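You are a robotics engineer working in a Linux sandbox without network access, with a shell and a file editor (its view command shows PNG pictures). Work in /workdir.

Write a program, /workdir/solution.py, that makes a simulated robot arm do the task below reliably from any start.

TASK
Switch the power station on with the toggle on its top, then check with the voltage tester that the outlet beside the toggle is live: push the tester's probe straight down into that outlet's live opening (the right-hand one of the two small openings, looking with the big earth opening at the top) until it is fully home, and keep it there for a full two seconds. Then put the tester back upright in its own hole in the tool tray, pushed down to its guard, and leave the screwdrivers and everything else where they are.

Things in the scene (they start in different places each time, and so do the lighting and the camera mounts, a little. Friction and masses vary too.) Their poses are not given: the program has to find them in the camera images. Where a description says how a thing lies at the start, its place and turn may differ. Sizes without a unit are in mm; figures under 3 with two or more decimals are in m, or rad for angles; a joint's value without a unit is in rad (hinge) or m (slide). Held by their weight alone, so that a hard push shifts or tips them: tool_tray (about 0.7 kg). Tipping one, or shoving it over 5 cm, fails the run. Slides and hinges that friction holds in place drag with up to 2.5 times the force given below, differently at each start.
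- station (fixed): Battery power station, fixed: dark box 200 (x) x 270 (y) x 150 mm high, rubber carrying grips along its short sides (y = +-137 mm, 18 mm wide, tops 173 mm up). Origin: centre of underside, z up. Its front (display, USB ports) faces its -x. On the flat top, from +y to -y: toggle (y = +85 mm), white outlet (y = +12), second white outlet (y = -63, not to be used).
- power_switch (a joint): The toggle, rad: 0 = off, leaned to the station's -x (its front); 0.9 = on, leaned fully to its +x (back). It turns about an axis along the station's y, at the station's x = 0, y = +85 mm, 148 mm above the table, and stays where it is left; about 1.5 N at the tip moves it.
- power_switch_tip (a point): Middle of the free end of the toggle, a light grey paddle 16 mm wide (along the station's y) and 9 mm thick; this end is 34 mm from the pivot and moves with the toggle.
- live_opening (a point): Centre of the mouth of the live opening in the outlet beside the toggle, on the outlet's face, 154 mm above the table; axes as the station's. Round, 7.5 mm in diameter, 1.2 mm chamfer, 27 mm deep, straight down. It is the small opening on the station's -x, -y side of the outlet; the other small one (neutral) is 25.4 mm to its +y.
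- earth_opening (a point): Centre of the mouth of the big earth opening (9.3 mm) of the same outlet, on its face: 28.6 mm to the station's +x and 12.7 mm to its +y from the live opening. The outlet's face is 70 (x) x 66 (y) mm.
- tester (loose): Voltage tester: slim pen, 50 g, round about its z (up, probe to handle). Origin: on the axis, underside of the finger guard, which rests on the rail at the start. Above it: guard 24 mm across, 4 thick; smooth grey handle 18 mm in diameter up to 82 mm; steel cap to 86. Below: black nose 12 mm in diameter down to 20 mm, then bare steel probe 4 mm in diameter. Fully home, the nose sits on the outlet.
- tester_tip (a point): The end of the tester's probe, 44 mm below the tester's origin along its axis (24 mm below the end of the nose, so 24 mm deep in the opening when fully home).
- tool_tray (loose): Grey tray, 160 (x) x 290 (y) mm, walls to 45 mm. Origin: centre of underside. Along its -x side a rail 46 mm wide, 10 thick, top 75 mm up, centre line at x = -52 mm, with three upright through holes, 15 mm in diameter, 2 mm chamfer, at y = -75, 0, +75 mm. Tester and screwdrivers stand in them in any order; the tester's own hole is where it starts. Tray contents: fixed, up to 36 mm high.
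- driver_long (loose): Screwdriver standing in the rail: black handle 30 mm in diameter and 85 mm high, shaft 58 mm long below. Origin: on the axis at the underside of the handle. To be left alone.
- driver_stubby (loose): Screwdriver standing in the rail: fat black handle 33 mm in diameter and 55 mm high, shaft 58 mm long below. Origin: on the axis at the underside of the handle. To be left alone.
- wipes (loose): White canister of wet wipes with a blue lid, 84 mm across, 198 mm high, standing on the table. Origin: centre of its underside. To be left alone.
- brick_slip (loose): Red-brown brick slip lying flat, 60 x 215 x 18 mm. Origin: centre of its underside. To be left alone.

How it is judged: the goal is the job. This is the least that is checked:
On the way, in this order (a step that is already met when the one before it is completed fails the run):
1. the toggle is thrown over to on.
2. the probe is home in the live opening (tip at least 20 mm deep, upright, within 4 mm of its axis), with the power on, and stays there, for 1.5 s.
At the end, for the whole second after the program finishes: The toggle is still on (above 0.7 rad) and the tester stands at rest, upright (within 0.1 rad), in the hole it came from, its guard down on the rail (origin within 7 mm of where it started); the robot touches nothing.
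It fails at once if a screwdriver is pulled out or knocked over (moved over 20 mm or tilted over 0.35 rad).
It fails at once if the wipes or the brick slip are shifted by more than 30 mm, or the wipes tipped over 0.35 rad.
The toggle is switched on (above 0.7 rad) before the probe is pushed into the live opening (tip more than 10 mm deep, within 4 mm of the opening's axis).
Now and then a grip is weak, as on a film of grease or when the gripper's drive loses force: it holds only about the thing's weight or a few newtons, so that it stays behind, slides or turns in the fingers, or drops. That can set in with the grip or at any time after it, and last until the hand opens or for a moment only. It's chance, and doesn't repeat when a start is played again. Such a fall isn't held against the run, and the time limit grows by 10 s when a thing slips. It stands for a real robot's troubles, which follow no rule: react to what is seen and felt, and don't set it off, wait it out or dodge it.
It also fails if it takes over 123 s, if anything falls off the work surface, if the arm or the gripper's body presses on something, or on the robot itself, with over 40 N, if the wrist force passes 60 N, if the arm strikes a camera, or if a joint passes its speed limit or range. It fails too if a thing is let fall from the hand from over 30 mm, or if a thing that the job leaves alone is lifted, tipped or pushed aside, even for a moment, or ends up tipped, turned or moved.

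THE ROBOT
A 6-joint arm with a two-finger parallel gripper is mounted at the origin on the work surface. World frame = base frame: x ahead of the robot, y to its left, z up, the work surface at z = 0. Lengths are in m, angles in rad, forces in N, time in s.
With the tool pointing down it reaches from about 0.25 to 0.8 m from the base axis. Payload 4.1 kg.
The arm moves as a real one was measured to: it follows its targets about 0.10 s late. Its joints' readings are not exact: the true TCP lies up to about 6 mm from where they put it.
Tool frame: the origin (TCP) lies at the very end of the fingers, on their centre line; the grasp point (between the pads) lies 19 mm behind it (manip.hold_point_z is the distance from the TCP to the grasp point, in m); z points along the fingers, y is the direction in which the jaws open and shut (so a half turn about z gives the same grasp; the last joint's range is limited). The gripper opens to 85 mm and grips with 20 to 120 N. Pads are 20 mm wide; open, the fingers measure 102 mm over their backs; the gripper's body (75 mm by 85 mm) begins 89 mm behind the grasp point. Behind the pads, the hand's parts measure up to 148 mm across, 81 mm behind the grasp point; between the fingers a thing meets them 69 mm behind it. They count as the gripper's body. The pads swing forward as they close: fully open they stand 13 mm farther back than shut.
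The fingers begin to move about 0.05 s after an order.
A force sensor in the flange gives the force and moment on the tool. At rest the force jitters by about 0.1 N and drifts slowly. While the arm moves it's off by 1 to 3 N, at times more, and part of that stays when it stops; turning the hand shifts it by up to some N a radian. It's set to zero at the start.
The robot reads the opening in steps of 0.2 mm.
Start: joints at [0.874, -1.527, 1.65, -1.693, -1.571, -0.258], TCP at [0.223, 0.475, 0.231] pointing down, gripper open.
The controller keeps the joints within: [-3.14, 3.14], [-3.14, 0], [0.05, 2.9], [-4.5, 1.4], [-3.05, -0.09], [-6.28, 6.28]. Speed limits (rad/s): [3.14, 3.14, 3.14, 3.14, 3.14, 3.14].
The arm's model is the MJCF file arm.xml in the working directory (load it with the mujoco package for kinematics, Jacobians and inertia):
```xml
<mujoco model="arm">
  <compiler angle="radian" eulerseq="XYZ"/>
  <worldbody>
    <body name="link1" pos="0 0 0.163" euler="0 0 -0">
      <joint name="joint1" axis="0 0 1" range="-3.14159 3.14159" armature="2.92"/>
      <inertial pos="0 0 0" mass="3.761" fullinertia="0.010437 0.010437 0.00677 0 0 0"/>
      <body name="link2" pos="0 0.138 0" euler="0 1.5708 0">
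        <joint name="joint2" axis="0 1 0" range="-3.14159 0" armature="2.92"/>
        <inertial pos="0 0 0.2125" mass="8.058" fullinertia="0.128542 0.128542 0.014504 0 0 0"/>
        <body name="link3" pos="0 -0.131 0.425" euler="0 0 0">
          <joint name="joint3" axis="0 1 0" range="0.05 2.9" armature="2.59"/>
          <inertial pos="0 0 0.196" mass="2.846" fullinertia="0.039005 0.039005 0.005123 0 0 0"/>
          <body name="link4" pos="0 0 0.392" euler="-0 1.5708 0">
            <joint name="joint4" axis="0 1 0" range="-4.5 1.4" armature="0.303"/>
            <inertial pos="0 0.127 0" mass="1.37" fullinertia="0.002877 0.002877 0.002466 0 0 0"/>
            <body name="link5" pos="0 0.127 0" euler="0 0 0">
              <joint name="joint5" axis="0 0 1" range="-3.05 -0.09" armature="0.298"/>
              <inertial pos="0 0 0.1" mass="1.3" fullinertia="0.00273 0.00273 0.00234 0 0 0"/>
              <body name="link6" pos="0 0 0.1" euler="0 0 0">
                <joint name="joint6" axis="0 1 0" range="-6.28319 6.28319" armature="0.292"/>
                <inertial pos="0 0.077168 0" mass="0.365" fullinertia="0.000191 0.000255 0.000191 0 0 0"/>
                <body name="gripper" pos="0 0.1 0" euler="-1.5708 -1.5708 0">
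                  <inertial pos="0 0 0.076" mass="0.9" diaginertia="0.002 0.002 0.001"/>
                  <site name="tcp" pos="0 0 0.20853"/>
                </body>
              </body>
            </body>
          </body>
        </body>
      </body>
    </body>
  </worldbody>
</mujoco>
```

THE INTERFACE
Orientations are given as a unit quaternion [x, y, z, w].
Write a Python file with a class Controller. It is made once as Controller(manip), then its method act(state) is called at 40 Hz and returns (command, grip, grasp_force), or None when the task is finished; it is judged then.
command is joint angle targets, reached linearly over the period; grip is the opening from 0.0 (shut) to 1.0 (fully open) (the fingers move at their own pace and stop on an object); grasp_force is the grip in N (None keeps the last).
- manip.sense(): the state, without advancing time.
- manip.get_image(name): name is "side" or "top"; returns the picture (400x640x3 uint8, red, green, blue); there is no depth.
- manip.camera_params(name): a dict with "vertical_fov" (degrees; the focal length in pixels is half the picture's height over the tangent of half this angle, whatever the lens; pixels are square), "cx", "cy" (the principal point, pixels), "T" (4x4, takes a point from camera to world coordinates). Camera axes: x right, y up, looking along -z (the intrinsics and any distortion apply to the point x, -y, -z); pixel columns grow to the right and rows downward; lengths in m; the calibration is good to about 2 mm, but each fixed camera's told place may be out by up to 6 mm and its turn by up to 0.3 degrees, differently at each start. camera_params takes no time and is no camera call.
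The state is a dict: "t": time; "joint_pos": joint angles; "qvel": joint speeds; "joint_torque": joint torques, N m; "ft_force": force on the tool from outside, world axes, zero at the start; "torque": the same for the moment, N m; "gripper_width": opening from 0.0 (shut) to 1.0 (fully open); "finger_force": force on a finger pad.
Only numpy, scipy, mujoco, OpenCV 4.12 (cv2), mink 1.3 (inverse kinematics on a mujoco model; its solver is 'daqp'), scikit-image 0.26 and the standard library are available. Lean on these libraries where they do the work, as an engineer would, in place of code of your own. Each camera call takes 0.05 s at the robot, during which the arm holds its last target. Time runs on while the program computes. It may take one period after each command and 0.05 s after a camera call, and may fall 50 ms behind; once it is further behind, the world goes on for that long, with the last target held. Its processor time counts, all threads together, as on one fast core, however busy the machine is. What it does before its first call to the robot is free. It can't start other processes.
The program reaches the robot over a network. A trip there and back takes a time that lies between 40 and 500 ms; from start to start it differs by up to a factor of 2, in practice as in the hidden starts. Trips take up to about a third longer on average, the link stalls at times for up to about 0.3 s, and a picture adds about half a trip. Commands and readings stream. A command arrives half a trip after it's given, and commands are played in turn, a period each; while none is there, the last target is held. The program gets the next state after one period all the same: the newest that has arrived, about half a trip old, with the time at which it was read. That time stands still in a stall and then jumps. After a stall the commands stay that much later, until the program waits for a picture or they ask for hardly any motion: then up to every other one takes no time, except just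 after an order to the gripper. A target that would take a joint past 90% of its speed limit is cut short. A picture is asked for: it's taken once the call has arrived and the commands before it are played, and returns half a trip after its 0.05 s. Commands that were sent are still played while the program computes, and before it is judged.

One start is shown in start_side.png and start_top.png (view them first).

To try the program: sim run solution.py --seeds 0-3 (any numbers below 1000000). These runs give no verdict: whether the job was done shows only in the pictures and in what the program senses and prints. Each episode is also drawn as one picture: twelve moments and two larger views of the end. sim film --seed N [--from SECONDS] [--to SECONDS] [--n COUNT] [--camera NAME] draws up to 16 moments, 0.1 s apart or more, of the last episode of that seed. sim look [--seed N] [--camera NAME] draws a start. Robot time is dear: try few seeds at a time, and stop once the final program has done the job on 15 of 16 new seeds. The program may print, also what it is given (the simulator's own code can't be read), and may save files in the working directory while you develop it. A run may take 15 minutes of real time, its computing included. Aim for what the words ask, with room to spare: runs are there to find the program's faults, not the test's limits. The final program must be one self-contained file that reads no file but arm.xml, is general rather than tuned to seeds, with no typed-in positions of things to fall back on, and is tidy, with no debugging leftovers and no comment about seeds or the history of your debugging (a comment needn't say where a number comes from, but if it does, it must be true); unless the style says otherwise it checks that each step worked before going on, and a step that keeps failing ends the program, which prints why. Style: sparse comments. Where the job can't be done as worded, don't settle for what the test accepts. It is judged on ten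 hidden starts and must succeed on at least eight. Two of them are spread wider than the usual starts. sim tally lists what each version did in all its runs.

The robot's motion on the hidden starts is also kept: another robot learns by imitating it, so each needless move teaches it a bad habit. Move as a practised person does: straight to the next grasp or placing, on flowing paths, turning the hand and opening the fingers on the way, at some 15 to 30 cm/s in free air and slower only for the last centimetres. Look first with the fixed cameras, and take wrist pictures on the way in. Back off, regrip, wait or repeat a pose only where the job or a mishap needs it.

View /workdir/start_side.png

View /workdir/start_top.png

```bash
cd /workdir; ls -la; sim --help; sim run --help; sim look --help; sim film --help; nproc; python --version
```

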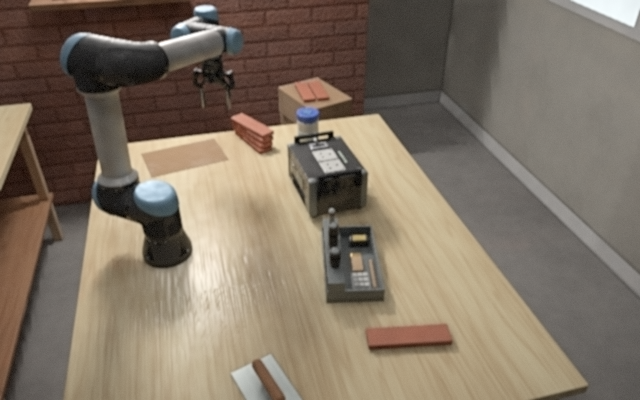

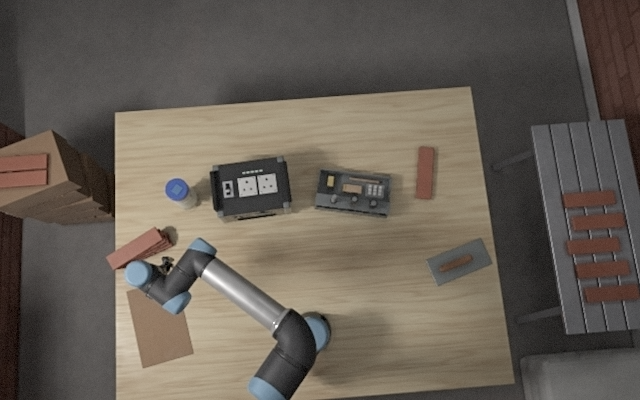

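```text
total 680
drwxr-xr-x  3 agent agent   4096 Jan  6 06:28 .
drwxr-xr-x 23 root  root    4096 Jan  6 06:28 ..
-rw-r--r--  1 agent agent   1909 Jan  1  1970 arm.xml
drwxr-xr-x  2 agent agent   4096 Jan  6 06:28 pics
-rw-r--r--  1 agent agent 325801 Jan  1  1970 start_side.png
-rw-r--r--  1 agent agent 348183 Jan  1  1970 start_top.png
usage: sim [-h] {run,look,film,tally} ...

positional arguments:
  {run,look,film,tally}

options:
  -h, --help            show this help message and exit
usage: sim run [-h] [--seeds SEEDS] [--film] program

positional arguments:
  program

options:
  -h, --help     show this help message and exit
  --seeds SEEDS
  --film
usage: sim look [-h] [--seed SEED] [--camera CAMERA]

options:
  -h, --help       show this help message and exit
  --seed SEED
  --camera CAMERA
usage: sim film [-h] [--seed SEED] [--from START] [--to STOP] [--n N]
                [--camera CAMERA]

options:
  -h, --help       show this help message and exit
  --seed SEED
  --from START
  --to STOP
  --n N
  --camera CAMERA
4
Python 3.13.15
```

```bash
cd /workdir; mkdir -p d; cat > grab.py <<'E'
import numpy as np, pickle, time, os, glob
class Controller:
    def __init__(s, m):
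        s.m=m
        print([a for a in dir(m) if not a.startswith('_')], m.hold_point_z)
        P={n:m.camera_params(n) for n in('side','top')}
        st=m.sense()
        print(P,st)
        I={n:[] for n in P}
        for k in range(2):
            for n in P:
                I[n].append(m.get_image(n)); print(m.sense()['t'])
        k=len(glob.glob('d/g*.pkl'))
        pickle.dump((P,I,st),open(f'd/g{k}.pkl','wb'))
    def act(s,st):
        return None
E
sim run grab.py --seeds 0-1; ls d pics; sim look --seed 1 --camera top
```

```text
seed 0: ran (3.16 s)
  peaks (forces smoothed over 0.04 s; joint_speed as a share of its limit): {'wrist_N': 0.02, 'joint_speed': 0.0}
  printed:
    ['IKError', 'camera_params', 'get_image', 'hold_point_z', 'sense'] 0.0188
    {'side': {'vertical_fov': 40.013205701775725, 'cx': 324.4342216760504, 'cy': 199.98238516050836, 'T': array([[ 0.9709811 ,  0.12487605, -0.2039649 ,  0.14146463],
           [-0.23903998,  0.5333432 , -0.81142154, -1.40252422],
           [ 0.00745618,  0.83663075,  0.54771653,  1.06485903],
           [ 0.        ,  0.        ,  0.        ,  1.        ]])}, 'top': {'vertical_fov': 42.1559890893484, 'cx': 306.93260863725976, 'cy': 198.87905793717465, 'T': array([[-1.78863415e-02,  9.77818336e-01, -2.08689675e-01,
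             8.06928421e-02],
           [-9.99837485e-01, -1.79629872e-02,  1.52808899e-03,
            -1.00387490e-02],
           [-2.25449653e-03,  2.08683092e-01,  9.77980718e-01,
             2.04457705e+00],
           [ 0.00000000e+00,  0.00000000e+00,  0.00000000e+00,
             1.00000000e+00]])}} {'t': 0.0, 'joint_pos': array([ 0.873876, -1.527108,  1.64964 , -1.693188, -1.5708  , -0.258156]), 'qvel': array([ 0.00117978, -0.00048877, -0.00159897, -0.00182062, -0.00084918,
            0.00024429]), 'joint_torque': array([ 3.67871091e-03, -2.52711415e+01, -2.29407853e+01, -2.51330957e+00,
            8.23666304e-03,  1.83804363e-03]), 'ft_force': array([0., 0., 0.]), 'torque': array([-5.58619361e-05, -7.85995288e-04,  4.75456724e-04]), 'finger_force': 0.0, 'gripper_width': 1.0008196721311475}
    0.325
    0.8083
    1.2833
    1.725
seed 1: ran (3.57 s)
  peaks (forces smoothed over 0.04 s; joint_speed as a share of its limit): {'wrist_N': 0.02, 'joint_speed': 0.0}
  printed:
    ['IKError', 'camera_params', 'get_image', 'hold_point_z', 'sense'] 0.0188
    {'side': {'vertical_fov': 40.013205701775725, 'cx': 324.4342216760504, 'cy': 199.98238516050836, 'T': array([[ 0.96566404,  0.16238735, -0.20278885,  0.14067297],
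           [-0.2587896 ,  0.53269051, -0.80577215, -1.38785643],
           [-0.0228235 ,  0.83058484,  0.55642423,  1.08035287],
           [ 0.        ,  0.        ,  0.        ,  1.        ]])}, 'top': {'vertical_fov': 42.1559890893484, 'cx': 306.93260863725976, 'cy': 198.87905793717465, 'T': array([[-3.21771523e-02,  9.76762841e-01, -2.11893801e-01,
             6.22979476e-02],
           [-9.99446993e-01, -3.32235955e-02, -1.37906528e-03,
             2.15122659e-04],
           [-8.38689366e-03,  2.11732248e-01,  9.77291725e-01,
             2.06628879e+00],
           [ 0.00000000e+00,  0.00000000e+00,  0.00000000e+00,
             1.00000000e+00]])}} {'t': 0.0, 'joint_pos': array([ 0.8739  , -1.527084,  1.649604, -1.693212, -1.570788, -0.258084]), 'qvel': array([-0.00015211,  0.00045012, -0.0013149 , -0.00109918,  0.00285704,
            0.00192482]), 'joint_torque': array([ 4.69020315e-03, -2.52772580e+01, -2.29384767e+01, -2.51261687e+00,
            1.33910023e-02,  4.31592296e-03]), 'ft_force': array([0., 0., 0.]), 'torque': array([0.00911013, 0.00607307, 0.0034328 ]), 'finger_force': 0.0, 'gripper_width': 1.0008196721311475}
    0.3833
    0.9667
    1.525
    2.1167
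2 run
d:
g0.pkl
g1.pkl

pics:
picture: /workdir/pics/look_1.png
```

```bash
cd /workdir; sim run grab.py --seeds 2-13 | grep -E "^seed"; ls pics; cat > v.py <<'E'
import pickle,cv2,numpy as np,sys
def proj(P,X):
    T=P['T'];f=200/np.tan(np.radians(P['vertical_fov'])/2)
    c=(np.atleast_2d(X)-T[:3,3])@T[:3,:3]
    return np.c_[P['cx']+f*c[:,0]/-c[:,2],P['cy']-f*c[:,1]/-c[:,2]]
for n in('top','side'):
    L=[cv2.resize(pickle.load(open(f'd/g{k}.pkl','rb'))[1][n][0][:,:,::-1],None,fx=.8,fy=.8,interpolation=cv2.INTER_AREA) for k in range(12)]
    cv2.imwrite(f'd/all_{n}.png',np.vstack([np.hstack(L[i:i+3]) for i in range(0,12,3)]))
E
python v.py; python -c "
import cv2;print(cv2.imread('pics/look_1.png').shape)"
```

View /workdir/d/all_top.png

View /workdir/d/all_side.png

```text
seed 2: ran (3.11 s)
seed 3: ran (2.56 s)
seed 4: ran (3.14 s)
seed 5: ran (3.65 s)
seed 6: ran (3.18 s)
seed 7: ran (3.15 s)
seed 8: ran (2.69 s)
seed 9: ran (2.97 s)
seed 10: ran (2.68 s)
seed 11: ran (2.82 s)
seed 12: ran (2.6 s)
seed 13: ran (2.78 s)
look_1.png
(400, 640, 3)
```

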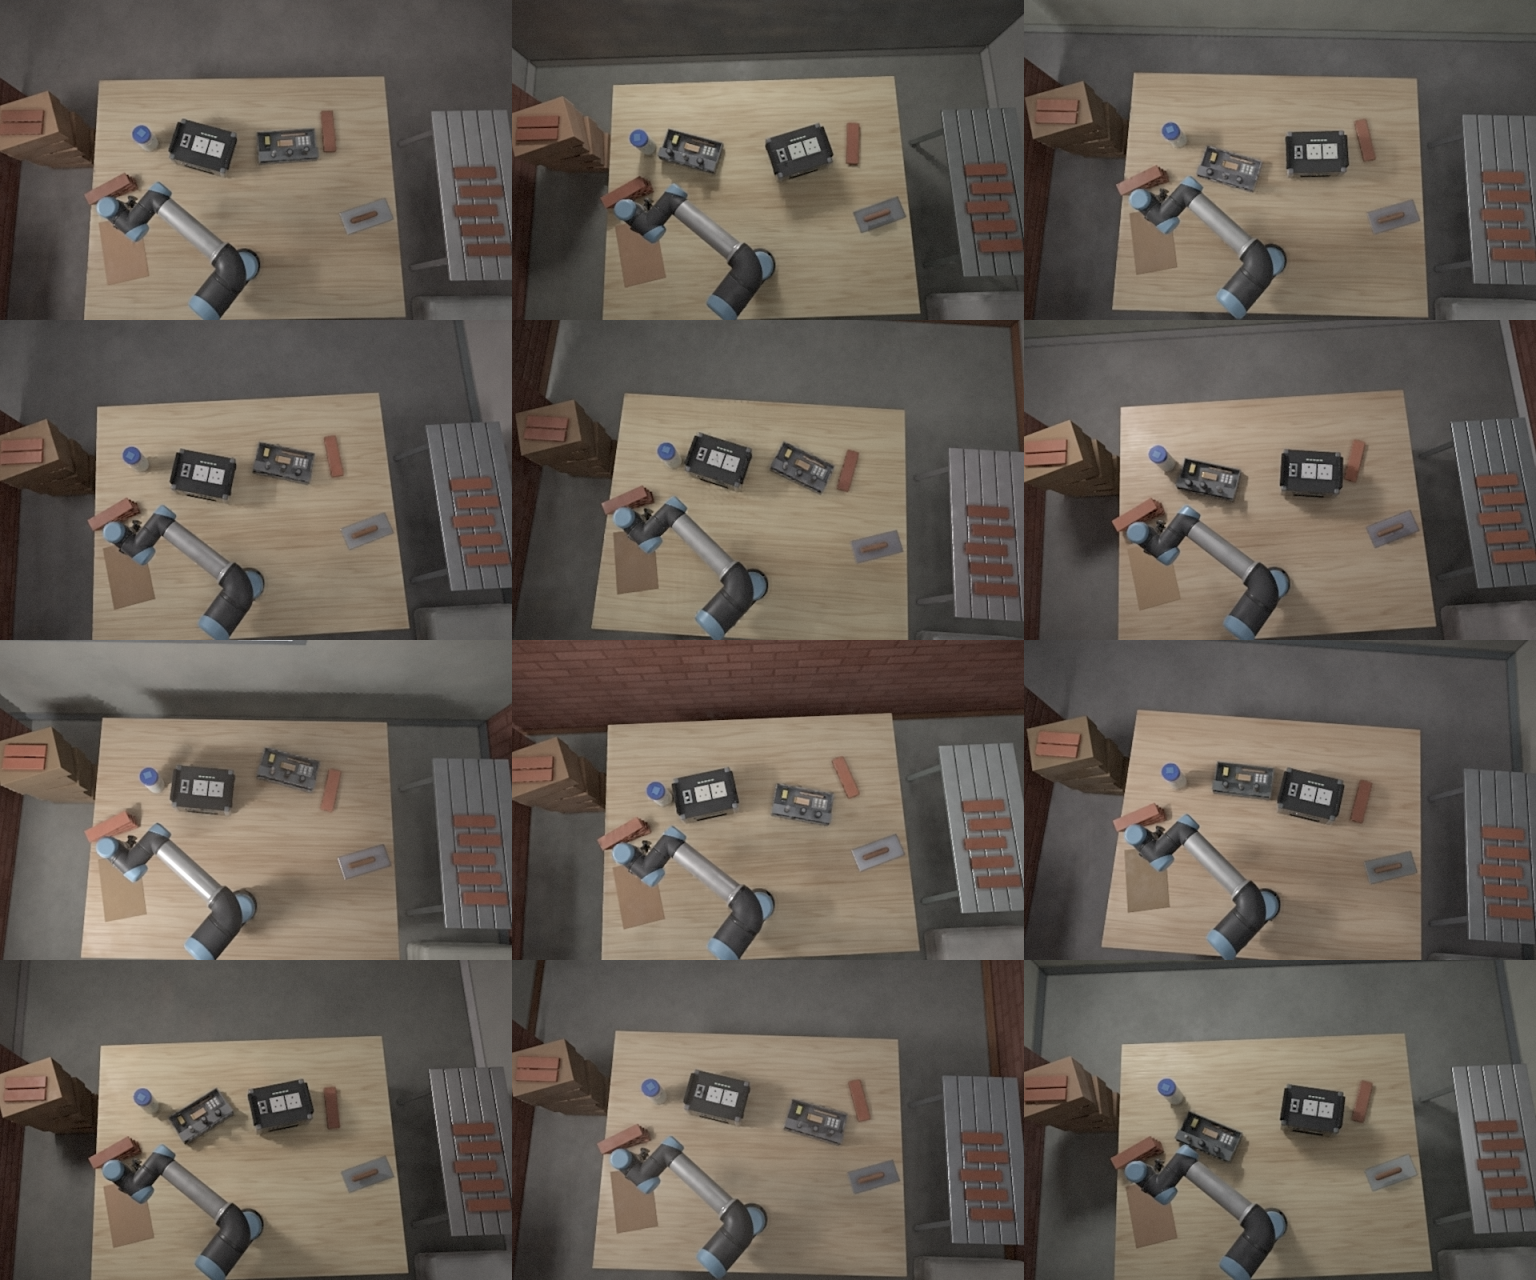

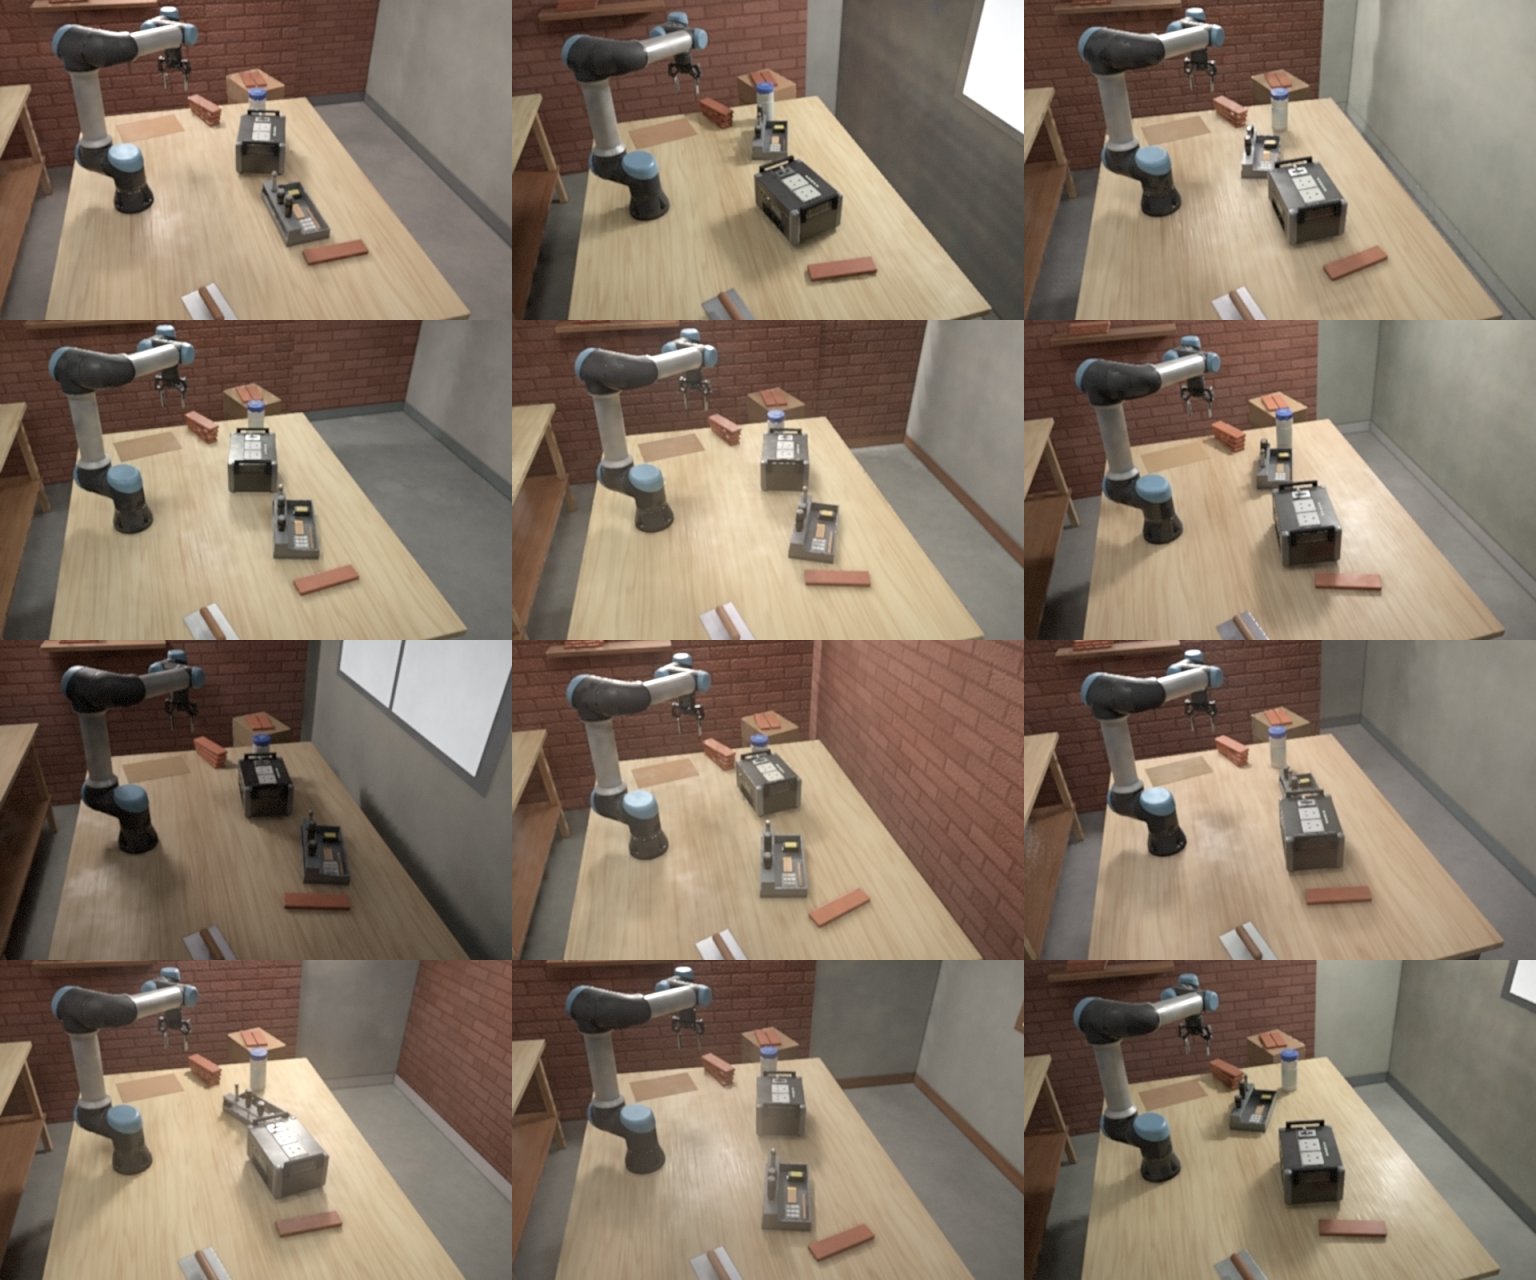

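```bash
cd /workdir; cat > v2.py <<'E'
import pickle,cv2,numpy as np,sys
def proj(P,X):
    T=P['T'];f=200/np.tan(np.radians(P['vertical_fov'])/2)
    c=(np.atleast_2d(X)-T[:3,3])@T[:3,:3]
    return np.c_[P['cx']+f*c[:,0]/-c[:,2],P['cy']-f*c[:,1]/-c[:,2]]
L=[]
for k in (0,1,5,9):
    P,I,_=pickle.load(open(f'd/g{k}.pkl','rb'))
    im=np.mean(I['top'],0).astype('u1')[:,:,::-1]
    L.append(cv2.resize(im[125:235,190:440],None,fx=6,fy=6,interpolation=cv2.INTER_CUBIC))
cv2.imwrite('d/a.png',np.vstack(L[:2]));cv2.imwrite('d/b.png',np.vstack(L[2:]))
L=[]
for k in (0,2,8):
    P,I,_=pickle.load(open(f'd/g{k}.pkl','rb'))
    im=np.mean(I['side'],0).astype('u1')[:,:,::-1]
    L.append(cv2.resize(im[110:310,285:415],None,fx=5,fy=5,interpolation=cv2.INTER_CUBIC))
cv2.imwrite('d/c.png',np.hstack(L))
print(np.std(I['top'][0].astype(float)-I['top'][1])/1.41,np.std(I['side'][0].astype(float)-I['side'][1])/1.41)
E
python v2.py
```

View /workdir/d/a.png

View /workdir/d/b.png

View /workdir/d/c.png

```text
2.384760260997171 1.625898155239128
```

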